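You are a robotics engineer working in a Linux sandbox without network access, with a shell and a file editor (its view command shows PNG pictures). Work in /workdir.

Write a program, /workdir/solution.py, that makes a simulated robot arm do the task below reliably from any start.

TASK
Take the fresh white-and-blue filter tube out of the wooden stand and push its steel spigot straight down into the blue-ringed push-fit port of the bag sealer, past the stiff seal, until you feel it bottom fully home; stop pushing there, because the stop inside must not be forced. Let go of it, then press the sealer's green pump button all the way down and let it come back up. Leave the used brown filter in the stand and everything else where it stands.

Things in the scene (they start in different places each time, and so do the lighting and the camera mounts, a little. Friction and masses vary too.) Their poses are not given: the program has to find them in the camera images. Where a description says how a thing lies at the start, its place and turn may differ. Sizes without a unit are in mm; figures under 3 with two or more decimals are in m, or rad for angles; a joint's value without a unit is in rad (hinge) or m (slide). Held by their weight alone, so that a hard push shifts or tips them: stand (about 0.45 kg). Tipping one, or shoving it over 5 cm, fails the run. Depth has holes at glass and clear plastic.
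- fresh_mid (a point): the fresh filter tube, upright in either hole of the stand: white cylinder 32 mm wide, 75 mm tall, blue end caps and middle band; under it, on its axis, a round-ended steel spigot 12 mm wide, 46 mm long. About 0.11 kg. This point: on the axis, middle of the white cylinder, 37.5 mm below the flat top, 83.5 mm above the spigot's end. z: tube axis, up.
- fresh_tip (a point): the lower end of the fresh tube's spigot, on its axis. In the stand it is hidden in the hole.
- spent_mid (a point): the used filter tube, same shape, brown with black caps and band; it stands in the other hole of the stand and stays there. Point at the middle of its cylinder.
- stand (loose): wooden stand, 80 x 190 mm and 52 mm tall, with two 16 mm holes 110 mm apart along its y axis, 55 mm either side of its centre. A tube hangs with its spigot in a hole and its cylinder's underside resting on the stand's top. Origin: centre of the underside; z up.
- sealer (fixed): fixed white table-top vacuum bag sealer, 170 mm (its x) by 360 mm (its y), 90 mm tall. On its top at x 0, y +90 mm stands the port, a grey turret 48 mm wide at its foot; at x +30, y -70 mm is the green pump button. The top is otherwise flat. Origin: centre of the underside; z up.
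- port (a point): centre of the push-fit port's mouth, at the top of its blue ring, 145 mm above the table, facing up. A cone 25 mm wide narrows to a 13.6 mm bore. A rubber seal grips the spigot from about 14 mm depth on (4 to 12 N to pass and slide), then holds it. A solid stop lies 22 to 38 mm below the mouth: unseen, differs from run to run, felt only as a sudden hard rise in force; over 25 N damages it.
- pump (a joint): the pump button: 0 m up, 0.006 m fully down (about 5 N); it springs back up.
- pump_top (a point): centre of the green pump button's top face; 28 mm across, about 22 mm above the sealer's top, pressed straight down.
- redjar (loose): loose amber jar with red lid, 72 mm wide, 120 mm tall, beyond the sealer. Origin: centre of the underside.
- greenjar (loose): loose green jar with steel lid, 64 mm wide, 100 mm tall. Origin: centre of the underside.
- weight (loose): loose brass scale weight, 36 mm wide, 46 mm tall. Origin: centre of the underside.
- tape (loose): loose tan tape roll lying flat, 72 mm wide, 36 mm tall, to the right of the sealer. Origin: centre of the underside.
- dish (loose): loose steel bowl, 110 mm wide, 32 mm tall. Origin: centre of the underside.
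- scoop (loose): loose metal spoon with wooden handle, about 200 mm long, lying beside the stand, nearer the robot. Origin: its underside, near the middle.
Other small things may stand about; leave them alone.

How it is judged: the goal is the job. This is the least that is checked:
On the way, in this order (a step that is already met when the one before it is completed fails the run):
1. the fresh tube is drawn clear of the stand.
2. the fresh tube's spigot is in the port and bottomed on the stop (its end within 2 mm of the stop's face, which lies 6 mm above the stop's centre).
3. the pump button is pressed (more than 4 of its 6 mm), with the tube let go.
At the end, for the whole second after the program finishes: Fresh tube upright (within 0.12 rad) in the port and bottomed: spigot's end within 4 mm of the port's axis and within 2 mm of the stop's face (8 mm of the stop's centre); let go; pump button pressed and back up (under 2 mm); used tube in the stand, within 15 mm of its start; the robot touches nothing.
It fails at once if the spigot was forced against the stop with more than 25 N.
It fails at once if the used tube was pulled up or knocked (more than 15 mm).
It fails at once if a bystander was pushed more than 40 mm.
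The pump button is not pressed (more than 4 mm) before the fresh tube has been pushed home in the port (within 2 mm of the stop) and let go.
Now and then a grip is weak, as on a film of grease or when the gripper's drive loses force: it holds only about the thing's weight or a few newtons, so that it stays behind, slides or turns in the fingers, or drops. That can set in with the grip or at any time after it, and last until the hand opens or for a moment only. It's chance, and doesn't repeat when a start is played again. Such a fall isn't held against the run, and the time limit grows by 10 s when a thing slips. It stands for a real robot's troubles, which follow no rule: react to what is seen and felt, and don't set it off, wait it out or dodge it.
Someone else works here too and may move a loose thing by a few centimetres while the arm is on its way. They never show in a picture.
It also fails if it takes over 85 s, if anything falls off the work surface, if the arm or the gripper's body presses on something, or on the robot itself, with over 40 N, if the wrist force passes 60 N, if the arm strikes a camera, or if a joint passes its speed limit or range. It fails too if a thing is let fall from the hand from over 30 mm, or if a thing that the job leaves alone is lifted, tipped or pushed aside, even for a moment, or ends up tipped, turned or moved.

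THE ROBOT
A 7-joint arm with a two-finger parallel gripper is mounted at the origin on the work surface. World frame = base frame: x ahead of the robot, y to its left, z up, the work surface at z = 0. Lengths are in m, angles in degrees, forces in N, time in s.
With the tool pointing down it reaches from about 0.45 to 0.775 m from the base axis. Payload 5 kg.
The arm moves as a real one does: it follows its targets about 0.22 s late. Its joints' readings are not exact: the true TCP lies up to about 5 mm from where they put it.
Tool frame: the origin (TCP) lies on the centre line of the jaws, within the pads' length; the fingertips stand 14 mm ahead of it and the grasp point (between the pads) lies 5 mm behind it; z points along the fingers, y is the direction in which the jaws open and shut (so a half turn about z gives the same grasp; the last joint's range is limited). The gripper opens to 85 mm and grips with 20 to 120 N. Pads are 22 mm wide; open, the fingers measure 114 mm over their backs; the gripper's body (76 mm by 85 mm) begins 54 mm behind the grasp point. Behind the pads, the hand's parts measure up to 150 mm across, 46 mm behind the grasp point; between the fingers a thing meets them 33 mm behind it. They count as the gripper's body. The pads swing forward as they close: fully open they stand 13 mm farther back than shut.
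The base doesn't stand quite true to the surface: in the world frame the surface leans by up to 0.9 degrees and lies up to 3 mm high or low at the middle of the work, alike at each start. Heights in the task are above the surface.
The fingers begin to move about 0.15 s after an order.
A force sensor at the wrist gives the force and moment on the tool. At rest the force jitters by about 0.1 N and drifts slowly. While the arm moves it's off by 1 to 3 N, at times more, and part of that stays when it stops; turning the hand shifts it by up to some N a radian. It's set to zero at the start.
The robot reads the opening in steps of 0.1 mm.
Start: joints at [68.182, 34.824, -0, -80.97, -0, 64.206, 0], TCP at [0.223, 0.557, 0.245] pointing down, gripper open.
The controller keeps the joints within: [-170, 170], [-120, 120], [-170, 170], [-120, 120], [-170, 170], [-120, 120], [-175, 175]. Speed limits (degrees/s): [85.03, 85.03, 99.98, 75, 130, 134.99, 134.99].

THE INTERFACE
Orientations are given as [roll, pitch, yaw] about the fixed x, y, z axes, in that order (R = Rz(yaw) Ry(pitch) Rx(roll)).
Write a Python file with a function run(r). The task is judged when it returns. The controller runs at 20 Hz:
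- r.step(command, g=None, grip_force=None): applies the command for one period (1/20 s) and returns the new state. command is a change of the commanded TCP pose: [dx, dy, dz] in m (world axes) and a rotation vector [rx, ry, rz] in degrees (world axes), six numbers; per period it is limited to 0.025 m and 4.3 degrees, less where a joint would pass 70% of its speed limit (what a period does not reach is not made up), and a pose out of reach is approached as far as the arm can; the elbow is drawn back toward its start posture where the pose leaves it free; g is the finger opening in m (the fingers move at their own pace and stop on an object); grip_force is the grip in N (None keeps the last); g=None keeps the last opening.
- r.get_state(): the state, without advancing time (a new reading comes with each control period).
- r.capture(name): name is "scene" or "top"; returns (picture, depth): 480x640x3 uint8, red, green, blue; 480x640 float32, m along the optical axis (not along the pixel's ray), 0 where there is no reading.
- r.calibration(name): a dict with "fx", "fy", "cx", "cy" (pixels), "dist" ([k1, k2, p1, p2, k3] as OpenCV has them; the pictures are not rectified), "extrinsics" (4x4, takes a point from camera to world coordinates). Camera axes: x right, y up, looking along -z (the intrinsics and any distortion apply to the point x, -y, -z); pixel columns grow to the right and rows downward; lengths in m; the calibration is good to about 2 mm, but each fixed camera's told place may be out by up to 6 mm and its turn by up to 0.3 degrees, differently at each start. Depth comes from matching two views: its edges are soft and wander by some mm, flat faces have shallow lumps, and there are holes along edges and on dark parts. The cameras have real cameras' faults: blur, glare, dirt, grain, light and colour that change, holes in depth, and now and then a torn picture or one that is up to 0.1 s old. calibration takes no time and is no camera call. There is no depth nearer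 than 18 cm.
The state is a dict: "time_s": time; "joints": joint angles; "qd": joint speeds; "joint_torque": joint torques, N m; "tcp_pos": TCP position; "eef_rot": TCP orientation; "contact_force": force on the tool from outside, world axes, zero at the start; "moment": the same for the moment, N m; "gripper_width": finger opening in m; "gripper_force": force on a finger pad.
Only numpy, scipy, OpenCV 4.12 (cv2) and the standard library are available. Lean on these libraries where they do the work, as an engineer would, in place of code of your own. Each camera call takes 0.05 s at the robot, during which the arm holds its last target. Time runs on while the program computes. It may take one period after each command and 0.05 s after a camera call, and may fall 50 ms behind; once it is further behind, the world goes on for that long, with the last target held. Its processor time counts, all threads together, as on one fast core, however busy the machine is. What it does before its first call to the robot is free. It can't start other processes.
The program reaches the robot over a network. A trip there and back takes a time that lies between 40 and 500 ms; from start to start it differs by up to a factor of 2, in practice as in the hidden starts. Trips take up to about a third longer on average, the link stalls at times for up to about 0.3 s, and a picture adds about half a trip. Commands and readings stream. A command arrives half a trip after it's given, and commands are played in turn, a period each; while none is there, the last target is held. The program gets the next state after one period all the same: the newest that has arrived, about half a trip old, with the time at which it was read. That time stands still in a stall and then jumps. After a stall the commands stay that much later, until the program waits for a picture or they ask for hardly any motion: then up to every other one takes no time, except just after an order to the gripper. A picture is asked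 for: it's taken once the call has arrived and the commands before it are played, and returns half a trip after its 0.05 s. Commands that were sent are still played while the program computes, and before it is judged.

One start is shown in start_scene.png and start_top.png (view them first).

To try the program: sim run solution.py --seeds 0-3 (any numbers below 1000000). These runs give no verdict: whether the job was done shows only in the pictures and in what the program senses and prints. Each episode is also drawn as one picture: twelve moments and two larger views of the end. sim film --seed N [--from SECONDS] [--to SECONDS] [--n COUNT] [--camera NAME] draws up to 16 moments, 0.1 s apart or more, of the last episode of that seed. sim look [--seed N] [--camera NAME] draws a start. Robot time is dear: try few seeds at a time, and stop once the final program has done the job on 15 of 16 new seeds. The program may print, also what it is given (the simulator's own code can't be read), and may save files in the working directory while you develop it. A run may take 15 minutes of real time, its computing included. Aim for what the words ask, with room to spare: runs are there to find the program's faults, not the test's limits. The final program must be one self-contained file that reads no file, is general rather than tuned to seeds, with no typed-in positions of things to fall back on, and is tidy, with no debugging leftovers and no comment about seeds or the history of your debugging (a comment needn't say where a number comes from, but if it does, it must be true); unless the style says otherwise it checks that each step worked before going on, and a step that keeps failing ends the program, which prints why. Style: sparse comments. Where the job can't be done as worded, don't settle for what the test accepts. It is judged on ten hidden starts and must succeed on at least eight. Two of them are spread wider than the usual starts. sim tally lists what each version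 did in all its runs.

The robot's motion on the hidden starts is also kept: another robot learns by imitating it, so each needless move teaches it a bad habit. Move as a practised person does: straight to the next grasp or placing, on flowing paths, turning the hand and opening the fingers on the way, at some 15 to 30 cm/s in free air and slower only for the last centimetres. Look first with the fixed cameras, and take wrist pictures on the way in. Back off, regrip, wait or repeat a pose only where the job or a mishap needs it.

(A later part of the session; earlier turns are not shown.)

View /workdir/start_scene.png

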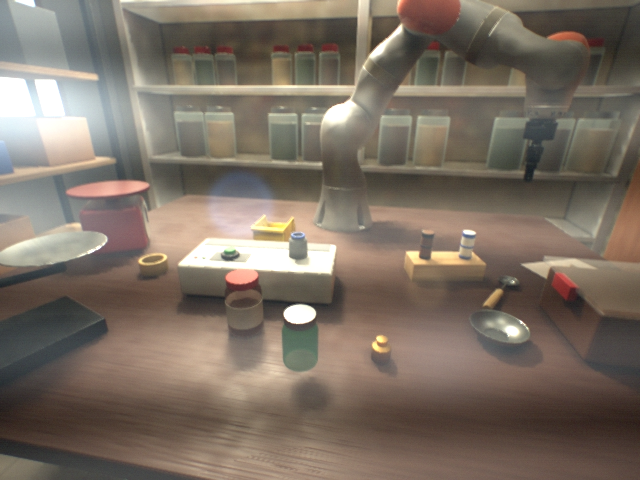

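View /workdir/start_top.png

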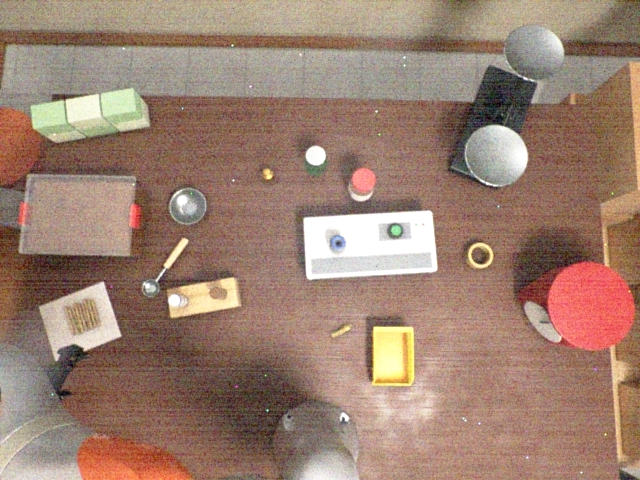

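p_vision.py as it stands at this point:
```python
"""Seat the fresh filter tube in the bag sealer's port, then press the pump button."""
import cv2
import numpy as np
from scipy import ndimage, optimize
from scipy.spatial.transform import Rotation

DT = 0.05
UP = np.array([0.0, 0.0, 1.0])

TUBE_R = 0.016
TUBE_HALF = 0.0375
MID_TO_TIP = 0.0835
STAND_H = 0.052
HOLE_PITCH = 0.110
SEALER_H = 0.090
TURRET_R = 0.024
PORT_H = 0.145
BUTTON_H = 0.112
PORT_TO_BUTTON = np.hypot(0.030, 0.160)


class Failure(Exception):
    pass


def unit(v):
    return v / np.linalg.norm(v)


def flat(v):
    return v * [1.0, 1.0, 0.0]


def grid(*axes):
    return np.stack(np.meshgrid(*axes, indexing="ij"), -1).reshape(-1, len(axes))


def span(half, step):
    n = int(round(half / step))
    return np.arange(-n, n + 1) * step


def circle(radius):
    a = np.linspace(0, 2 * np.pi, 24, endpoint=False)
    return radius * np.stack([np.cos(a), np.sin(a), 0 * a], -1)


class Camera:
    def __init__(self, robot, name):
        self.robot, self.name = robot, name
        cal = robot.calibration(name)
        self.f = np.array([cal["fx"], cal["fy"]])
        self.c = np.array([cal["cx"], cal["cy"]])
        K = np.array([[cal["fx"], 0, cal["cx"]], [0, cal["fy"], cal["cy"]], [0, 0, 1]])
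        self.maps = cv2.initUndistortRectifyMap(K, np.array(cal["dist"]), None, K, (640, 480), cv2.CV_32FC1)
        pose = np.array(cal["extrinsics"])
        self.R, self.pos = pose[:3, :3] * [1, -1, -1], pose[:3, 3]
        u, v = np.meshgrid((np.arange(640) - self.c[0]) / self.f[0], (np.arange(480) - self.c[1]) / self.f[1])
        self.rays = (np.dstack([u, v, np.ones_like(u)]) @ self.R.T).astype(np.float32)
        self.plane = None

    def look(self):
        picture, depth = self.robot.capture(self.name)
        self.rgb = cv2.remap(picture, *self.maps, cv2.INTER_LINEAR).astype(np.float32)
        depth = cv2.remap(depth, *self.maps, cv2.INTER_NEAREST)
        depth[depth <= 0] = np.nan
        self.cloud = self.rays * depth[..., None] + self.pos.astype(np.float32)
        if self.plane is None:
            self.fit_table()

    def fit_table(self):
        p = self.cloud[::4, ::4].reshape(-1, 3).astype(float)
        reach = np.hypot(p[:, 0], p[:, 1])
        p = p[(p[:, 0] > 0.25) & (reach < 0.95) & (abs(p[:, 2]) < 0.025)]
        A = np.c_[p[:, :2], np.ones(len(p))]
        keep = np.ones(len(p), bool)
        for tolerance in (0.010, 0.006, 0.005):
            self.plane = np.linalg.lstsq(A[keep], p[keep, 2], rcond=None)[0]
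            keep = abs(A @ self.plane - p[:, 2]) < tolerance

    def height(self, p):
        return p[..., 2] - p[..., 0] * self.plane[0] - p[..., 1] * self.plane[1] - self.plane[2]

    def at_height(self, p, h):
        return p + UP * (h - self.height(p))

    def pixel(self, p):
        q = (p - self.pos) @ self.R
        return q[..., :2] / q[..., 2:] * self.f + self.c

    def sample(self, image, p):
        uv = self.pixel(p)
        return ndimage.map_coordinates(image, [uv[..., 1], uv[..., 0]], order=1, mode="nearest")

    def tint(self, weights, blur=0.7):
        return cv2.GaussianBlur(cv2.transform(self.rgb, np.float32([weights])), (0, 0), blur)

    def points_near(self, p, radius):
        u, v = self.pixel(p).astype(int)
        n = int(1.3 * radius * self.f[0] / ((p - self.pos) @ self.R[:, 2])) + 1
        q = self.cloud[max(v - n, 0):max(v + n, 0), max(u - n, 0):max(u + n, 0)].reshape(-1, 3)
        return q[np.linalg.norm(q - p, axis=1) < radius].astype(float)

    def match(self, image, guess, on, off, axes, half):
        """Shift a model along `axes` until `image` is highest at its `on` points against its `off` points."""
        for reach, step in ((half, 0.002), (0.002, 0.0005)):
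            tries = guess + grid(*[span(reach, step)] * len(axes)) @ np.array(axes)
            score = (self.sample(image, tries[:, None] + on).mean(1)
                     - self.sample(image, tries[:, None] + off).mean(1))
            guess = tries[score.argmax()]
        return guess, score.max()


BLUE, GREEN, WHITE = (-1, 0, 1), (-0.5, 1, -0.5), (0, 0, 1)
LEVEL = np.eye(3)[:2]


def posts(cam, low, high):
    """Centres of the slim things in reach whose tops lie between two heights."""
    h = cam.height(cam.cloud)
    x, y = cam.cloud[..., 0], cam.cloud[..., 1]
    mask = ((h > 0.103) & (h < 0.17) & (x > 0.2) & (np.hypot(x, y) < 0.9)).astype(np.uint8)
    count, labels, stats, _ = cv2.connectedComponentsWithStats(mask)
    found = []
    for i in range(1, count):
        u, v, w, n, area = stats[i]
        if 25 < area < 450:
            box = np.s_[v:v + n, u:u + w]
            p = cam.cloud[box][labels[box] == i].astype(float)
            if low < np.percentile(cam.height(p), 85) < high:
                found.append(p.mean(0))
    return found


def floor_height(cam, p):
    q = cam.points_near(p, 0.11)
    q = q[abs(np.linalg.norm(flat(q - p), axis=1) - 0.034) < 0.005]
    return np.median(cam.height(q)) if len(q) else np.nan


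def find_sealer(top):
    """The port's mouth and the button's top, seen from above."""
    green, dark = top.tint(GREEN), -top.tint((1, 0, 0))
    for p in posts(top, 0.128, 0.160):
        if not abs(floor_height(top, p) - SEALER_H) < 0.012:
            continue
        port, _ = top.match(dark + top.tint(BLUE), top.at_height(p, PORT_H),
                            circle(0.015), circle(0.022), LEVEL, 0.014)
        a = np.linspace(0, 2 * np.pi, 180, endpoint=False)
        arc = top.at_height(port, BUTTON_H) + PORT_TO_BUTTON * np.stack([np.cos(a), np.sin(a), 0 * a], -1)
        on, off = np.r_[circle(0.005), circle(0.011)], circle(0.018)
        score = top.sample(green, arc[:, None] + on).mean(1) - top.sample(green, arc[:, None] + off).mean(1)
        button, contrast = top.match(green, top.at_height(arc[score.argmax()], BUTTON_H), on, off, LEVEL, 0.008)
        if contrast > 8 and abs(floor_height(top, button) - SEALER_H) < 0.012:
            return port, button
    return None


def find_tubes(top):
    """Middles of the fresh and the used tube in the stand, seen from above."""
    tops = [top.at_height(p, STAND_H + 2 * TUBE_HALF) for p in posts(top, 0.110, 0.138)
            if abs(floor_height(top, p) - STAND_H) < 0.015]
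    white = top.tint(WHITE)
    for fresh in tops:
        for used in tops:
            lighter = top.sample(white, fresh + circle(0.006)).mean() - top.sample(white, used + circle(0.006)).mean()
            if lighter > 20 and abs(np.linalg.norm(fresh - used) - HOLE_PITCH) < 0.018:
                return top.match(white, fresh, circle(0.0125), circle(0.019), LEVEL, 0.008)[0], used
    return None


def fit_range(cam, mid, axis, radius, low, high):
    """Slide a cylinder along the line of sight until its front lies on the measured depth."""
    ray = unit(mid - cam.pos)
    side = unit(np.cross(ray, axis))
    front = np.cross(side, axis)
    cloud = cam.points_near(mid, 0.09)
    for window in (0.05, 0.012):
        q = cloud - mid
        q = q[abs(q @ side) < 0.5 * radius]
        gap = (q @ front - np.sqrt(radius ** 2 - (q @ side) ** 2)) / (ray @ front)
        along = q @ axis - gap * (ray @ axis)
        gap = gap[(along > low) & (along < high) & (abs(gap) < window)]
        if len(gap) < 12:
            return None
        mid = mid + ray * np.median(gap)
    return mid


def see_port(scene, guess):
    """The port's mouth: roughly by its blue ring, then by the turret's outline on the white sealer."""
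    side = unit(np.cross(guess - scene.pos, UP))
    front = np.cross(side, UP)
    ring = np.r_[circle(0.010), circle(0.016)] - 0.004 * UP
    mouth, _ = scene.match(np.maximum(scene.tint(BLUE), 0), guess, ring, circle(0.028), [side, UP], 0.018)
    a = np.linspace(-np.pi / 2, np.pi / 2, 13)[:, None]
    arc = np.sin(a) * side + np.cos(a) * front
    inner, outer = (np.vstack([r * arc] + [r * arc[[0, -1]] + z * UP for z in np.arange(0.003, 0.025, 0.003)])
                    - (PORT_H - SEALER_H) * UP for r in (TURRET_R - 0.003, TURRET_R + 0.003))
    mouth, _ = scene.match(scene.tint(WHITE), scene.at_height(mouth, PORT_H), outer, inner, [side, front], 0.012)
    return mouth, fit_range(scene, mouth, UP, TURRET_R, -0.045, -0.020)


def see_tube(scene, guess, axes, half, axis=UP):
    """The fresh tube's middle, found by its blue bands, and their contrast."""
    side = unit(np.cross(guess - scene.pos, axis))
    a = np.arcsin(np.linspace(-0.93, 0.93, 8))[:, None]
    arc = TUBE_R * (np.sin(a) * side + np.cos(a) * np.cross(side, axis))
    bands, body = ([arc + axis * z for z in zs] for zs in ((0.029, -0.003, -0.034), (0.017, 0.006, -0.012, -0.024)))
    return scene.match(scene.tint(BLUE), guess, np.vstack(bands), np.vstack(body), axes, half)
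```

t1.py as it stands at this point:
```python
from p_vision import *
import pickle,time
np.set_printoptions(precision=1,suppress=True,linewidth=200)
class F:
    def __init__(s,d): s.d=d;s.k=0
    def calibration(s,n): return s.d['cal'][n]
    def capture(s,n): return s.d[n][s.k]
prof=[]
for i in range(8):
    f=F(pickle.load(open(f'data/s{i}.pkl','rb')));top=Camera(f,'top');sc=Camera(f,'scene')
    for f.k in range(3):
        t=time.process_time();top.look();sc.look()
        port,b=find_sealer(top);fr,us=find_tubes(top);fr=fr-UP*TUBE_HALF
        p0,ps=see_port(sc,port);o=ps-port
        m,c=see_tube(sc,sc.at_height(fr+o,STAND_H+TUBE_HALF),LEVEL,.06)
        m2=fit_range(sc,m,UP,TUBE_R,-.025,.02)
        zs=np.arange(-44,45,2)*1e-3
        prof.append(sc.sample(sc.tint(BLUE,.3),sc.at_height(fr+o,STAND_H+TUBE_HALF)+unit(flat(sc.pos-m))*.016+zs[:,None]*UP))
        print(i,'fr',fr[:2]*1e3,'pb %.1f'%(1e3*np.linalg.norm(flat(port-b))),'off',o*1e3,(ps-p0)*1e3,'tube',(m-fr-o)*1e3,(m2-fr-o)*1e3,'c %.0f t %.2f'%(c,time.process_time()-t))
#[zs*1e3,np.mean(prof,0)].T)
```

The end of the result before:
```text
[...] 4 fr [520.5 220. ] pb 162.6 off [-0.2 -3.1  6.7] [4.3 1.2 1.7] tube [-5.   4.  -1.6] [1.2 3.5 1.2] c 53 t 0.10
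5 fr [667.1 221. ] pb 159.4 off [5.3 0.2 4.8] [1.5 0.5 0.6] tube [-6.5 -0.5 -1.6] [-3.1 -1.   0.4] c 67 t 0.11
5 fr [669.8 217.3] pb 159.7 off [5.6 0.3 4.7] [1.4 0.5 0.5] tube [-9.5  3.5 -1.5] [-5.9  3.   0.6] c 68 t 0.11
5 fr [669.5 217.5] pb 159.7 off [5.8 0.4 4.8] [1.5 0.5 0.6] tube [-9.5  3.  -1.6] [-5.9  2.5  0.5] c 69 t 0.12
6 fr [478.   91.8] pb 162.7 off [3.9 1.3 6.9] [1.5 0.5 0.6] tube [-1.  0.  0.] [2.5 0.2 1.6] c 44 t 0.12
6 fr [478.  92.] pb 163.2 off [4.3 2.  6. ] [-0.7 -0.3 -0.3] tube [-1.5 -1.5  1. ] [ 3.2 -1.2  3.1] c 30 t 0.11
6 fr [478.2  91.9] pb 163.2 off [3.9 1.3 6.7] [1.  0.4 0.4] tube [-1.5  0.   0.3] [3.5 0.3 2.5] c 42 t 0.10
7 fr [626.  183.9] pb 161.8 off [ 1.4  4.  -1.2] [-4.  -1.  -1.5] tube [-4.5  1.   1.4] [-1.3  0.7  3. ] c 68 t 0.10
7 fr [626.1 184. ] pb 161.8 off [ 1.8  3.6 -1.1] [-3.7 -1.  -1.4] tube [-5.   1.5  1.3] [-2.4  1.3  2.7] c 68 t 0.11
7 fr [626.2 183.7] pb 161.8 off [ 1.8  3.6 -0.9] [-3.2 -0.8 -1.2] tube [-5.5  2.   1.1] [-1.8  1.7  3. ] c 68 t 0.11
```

```bash
cd /workdir; python3 - <<'E'
s=open('p_vision.py').read()
a=s.index('def see_port');b=s.index('def see_tube')
s=s[:a]+'''def see_port(scene, guess):
    """The port's mouth: its bearing from the blue ring, its range from the turret's depth."""
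    axes = np.array([unit(np.cross(guess - scene.pos, UP)), UP])
    blue = np.maximum(scene.tint(BLUE), 0)
    ring, _ = scene.match(blue, guess, np.r_[circle(0.010), circle(0.016)], circle(0.028), axes, 0.020)
    for _ in range(2):
        patch = ring + grid(span(0.024, 0.001), span(0.012, 0.001)) @ axes
        value = scene.sample(blue, patch)
        weight = np.clip(value / (np.percentile(value, 90) + 1), 0.3, 0.7) - 0.3
        ring = np.average(patch, axis=0, weights=weight + 1e-6)
    mouth = fit_range(scene, ring, UP, TURRET_R, -0.042, -0.017)
    return None if mouth is None else scene.at_height(mouth, PORT_H)


'''+s[b:]
s=s.replace("(0.029, -0.003, -0.034), (0.017, 0.006, -0.012, -0.024)","(0.0315, 0.0, -0.0315), (0.020, 0.009, -0.009, -0.021)")
open('p_vision.py','w').write(s)
s=open('t1.py').read()
s=s.replace("p0,ps=see_port(sc,port)","ps=see_port(sc,port)").replace("(ps-p0)*1e3,","")
open('t1.py','w').write(s)
E
OMP_NUM_THREADS=1 python3 t1.py
cat > p_log.py <<'E'

import pickle as _pk, traceback as _tb
_run = run
class _Log:
    def __init__(s, r): s.r=r; s.steps=[]; s.pics=[]
    def calibration(s,n): return s.r.calibration(n)
    def get_state(s): return s.r.get_state()
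    def capture(s,n):
        o=s.r.capture(n); s.pics.append((n,len(s.steps),s.r.get_state(),o[0],o[1])); return o
    def step(s,c,g=None,grip_force=None):
        o=s.r.step(c,g=g,grip_force=grip_force); s.steps.append((np.array(c),g,o)); return o
def run(r):
    np.set_printoptions(precision=4,suppress=True)
    l=_Log(r); s0=r.get_state()
    try: _run(l)
    except Exception: print(_tb.format_exc())
    cal={n:r.calibration(n) for n in('top','scene')}
    k='%.6f'%cal['top']['extrinsics'][0][3]
    _pk.dump(dict(cal=cal,s0=s0,steps=l.steps,pics=l.pics),open('data/r_%s.pkl'%k,'wb')); print('LOG',k)
E
cat > go.py <<'E'
import sys,subprocess,re,os
seeds=sys.argv[1]
open('dev.py','w').write('\n'.join(open(f).read() for f in sys.argv[2:]+['p_log.py']))
o=subprocess.run(['sim','run','dev.py','--seeds',seeds],capture_output=True,text=True);t=o.stdout+o.stderr
for l in t.splitlines():
    m=re.match(r'seed (\d+)',l)
    if m: s=m[1]
    m=re.search(r'LOG (\S+)',l)
    if m: os.replace(f'data/r_{m[1]}.pkl',f'data/r{s}.pkl')
    else: print(l)
E
cat > p_x1.py <<'E'
def run(r):
    top,sc=Camera(r,'top'),Camera(r,'scene');top.look();sc.look()
    port,b=find_sealer(top);fr,us=find_tubes(top);ps=see_port(sc,port);o=ps-port
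    S={'s':r.get_state()};S['p']=S['s']['tcp_pos'].copy();S['R']=Rotation.from_euler('xyz',S['s']['eef_rot'],degrees=True)
    def st(d,w=np.zeros(3),g=None,f=None):
        S['p']=S['p']+d;S['R']=Rotation.from_rotvec(w,degrees=True)*S['R'];S['s']=r.step(np.r_[d,w],g=g,grip_force=f);return S['s']
    def mv(p,T,R=None,g=None):
        d=p-S['p'];w=np.zeros(3) if R is None else (R*S['R'].inv()).as_rotvec(degrees=True)
        u=np.linspace(0,1,int(T/DT)+1);
        for k in np.diff(u*u*(3-2*u)): st(d*k,w*k,g)
    def hold(n,g=None,f=None):
        for _ in range(n): st(np.zeros(3),g=g,f=f)
    m,c=see_tube(sc,sc.at_height(fr+o,STAND_H+TUBE_HALF),LEVEL,.02)
    R=Rotation.from_euler('xyz',[180,0,5],degrees=True)
    mv(m-o/2+UP*.065,2.8,R);hold(6);sc.look();top.look()
    m,c=see_tube(sc,m,LEVEL,.06);print(m,c)
    mv(m-o/2+UP*.0115,.8);hold(6);sc.look();hold(24,0,50);sc.look();print(S['s'])
    mv(S['p']+UP*.165,1.2);mv(port+o/2+UP*(MID_TO_TIP+.0115+.025),1.8);hold(6);sc.look()
    g=S['s']['tcp_pos']+o/2-UP*.0115
    m,c=see_tube(sc,g,[unit(np.cross(g-sc.pos,UP)),UP],.02);m=fit_range(sc,m,UP,TUBE_R,-.028,-.0)
    print('held',m-g,c,'port',ps-m)
    mv(S['p']+ps-m+UP*(MID_TO_TIP+.004),.7);hold(6);sc.look()
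    f0=S['s']['contact_force'].copy();n=0
    for i in range(300):
        f=S['s']['contact_force']-f0
        lat=flat(f);a=np.linalg.norm(lat);lat=lat/(a+1e-9)*min(max(a-.7,0)*.0007,.005)
        v=np.clip((15-f[2])*.0005,-.004,.006)
        st((lat-UP*v)*DT)
        n=n+1 if f[2]>14 else 0
        if n>10:break
    print(f,i);sc.look()
    hold(16,.085);sc.look();mv(S['p']+UP*.05,.6)
    b=b+o/2
    mv(np.r_[b[:2],S['p'][2]],1.2);mv(b+UP*.024,1.2,g=0);hold(8);sc.look();f0=S['s']['contact_force'].copy()
    for i in range(90):
        f=S['s']['contact_force']-f0
        st(-UP*np.clip((14-f[2])*.0007,-.004,.008)*DT)
    sc.look();mv(S['p']+UP*.05,.7);hold(5);sc.look()
E
python3 go.py 0-1 p_vision.py p_x1.py
```

```text
0 fr [595.9 243.1] pb 159.4 off [-10.3  -1.5   0.5] tube [1.5 0.  0.5] [1.4 0.  0.4] c 60 t 0.14
0 fr [595.7 243.3] pb 159.4 off [-9.4 -1.2  0.5] tube [ 0.5 -1.   0.5] [ 0.4 -1.   0.4] c 57 t 0.11
0 fr [595.7 243.1] pb 159.4 off [-9.2 -1.3  0.5] tube [ 0.5 -0.5  0.5] [ 0.6 -0.5  0.5] c 59 t 0.12
1 fr [612.8 256.8] pb 161.5 off [ 5.2 -9.3  0.1] tube [ 2.  -1.5 -0.5] [-0.2 -1.1 -1.7] c 58 t 0.10
1 fr [612.6 257. ] pb 161.5 off [ 4.2 -9.7  0.1] tube [ 3.   0.  -0.5] [ 1.2  0.3 -1.4] c 53 t 0.09
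1 fr [612.4 257. ] pb 161.5 off [ 5.6 -9.   0.1] tube [ 2.  -1.  -0.5] [ 0.6 -0.7 -1.3] c 54 t 0.10
2 fr [488.8 283.9] pb 161.1 off [-8.9  2.7 -4.7] tube [ 2.5 -2.5  1.9] [ 1.  -2.3  1.2] c 48 t 0.12
2 fr [488.8 284.1] pb 160.1 off [-7.5  3.8 -4.7] tube [ 1.5 -3.5  1.9] [ 0.1 -3.3  1.3] c 48 t 0.11
2 fr [488.5 283.9] pb 160.6 off [-8.3  3.4 -4.8] tube [ 2.5 -3.   1.9] [ 0.6 -2.7  1.1] c 49 t 0.10
3 fr [547.9 338.3] pb 160.0 off [ 0.8  6.  -4.5] tube [ 0.5 -2.5  0.4] [ 2.2 -3.   1.2] c 55 t 0.10
3 fr [548.4 338.3] pb 160.5 off [ 0.4  6.3 -4.5] tube [ 0.5 -2.   0.3] [ 1.8 -2.4  1. ] c 42 t 0.09
3 fr [548.4 338.5] pb 160.0 off [ 0.8  6.2 -4.5] tube [ 0.  -2.5  0.4] [ 1.  -2.8  0.9] c 58 t 0.10
4 fr [520.7 219.9] pb 162.6 off [-1.1 -2.3  5. ] tube [2. 3. 0.] [2.5 3.  0.3] c 46 t 0.11
4 fr [520.5 220.2] pb 162.6 off [-0.2 -2.3  5. ] tube [1.5 2.5 0.1] [ 1.   2.5 -0.2] c 46 t 0.11
4 fr [520.5 220. ] pb 162.6 off [-0.  -2.3  5. ] tube [1.  3.  0.1] [1.2 3.  0.1] c 52 t 0.11
5 fr [667.1 221. ] pb 159.4 off [5.2 0.5 4.2] tube [-2.  -1.5 -1. ] [-2.8 -1.4 -1.5] c 65 t 0.12
5 fr [669.8 217.3] pb 159.7 off [5.1 0.9 4.2] tube [-4.  2. -1.] [-5.4  2.2 -1.8] c 67 t 0.12
5 fr [669.5 217.5] pb 159.7 off [5.6 0.6 4.2] tube [-5.  2. -1.] [-5.7  2.1 -1.4] c 68 t 0.12
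6 fr [478.   91.8] pb 162.7 off [3.9 1.3 6.3] tube [5.  0.5 0.6] [ 2.5  0.3 -0.5] c 43 t 0.12
6 fr [478.  92.] pb 163.2 off [4.3 2.  6.3] tube [ 5.  -0.5  0.6] [ 3.  -0.6 -0.3] c 30 t 0.11
6 fr [478.2  91.9] pb 163.2 off [3.8 1.8 6.3] tube [5.  0.  0.7] [ 3.7 -0.1  0.1] c 42 t 0.10
7 fr [626.  183.9] pb 161.8 off [1.3 4.8 0.3] tube [ 0.5 -0.  -0.2] [-1.1  0.1 -1. ] c 67 t 0.11
7 fr [626.1 184. ] pb 161.8 off [1.7 4.8 0.3] tube [ 0.  -0.5 -0.1] [-2.1 -0.3 -1.2] c 67 t 0.10
7 fr [626.2 183.7] pb 161.8 off [1.7 4.6 0.4] tube [ 0.   0.5 -0.2] [-1.5  0.6 -1. ] c 67 t 0.10
seed 0: stopped at 28.01 s: the force at the wrist passed 60 N (28.01 s)
  peaks (forces smoothed over 0.04 s; joint_speed as a share of its limit): {'wrist_N': 60.28, 'joint_speed': 0.3}
  printed:
    [0.5866 0.2411 0.0975] 60.05135
    {'time_s': 6.2333, 'joints': array([ 24.7193,  49.4235,  -4.0809, -77.3698,   3.8678,  53.3274,
            14.7496]), 'qd': array([-0.9066,  0.0366,  1.536 ,  0.0072, -1.4726, -0.0682,  0.9556]), 'joint_torque': array([  0.1488, -64.3441,  -2.151 ,  19.9474,  -0.6459,  -0.0983,
            -0.0025]), 'tcp_pos': array([0.5918, 0.2419, 0.109 ]), 'eef_rot': array([-179.9932,   -0.0123,    5.0011]), 'contact_force': array([ 0.2841, -0.7858,  4.1045]), 'moment': array([ 0.046 ,  0.0948, -0.0119]), 'gripper_force': 49.22760844230652, 'gripper_width': 0.030855}
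    held [ 0.0007 -0.0045 -0.0022] 34.36219 port [-0.0009  0.0018 -0.1062]
    [-0.5944  0.3877 18.8733] 179
seed 1: ran (30.49 s)
  peaks (forces smoothed over 0.04 s; joint_speed as a share of its limit): {'wrist_N': 49.39, 'joint_speed': 0.37}
  printed:
    [0.62   0.2459 0.0897] 51.500336
    {'time_s': 6.45, 'joints': array([ 24.312 ,  53.1761,  -3.9196, -71.1886,   3.7862,  55.7426,
            14.833 ]), 'qd': array([-0.8331, -0.0822,  1.6289, -0.0403, -1.4881, -0.0967,  0.9261]), 'joint_torque': array([  1.2196, -67.5196,  -1.146 ,  20.6193,  -0.241 ,  -0.055 ,
             0.0044]), 'tcp_pos': array([0.6175, 0.2505, 0.1013]), 'eef_rot': array([179.9968,  -0.0171,   4.9948]), 'contact_force': array([-0.7078, -1.0096,  4.149 ]), 'moment': array([-0.2738, -0.0435, -0.0027]), 'gripper_force': 51.36917531490326, 'gripper_width': 0.030976}
    held [-0.0015  0.0038 -0.0016] 50.892895 port [ 0.0003 -0.0068 -0.1069]
    [-1.133   0.0645 18.4782] 142
seed 0 drawn, picture: /workdir/pics/film_10_0.png
seed 1 drawn, picture: /workdir/pics/film_10_1.png
2 run
```

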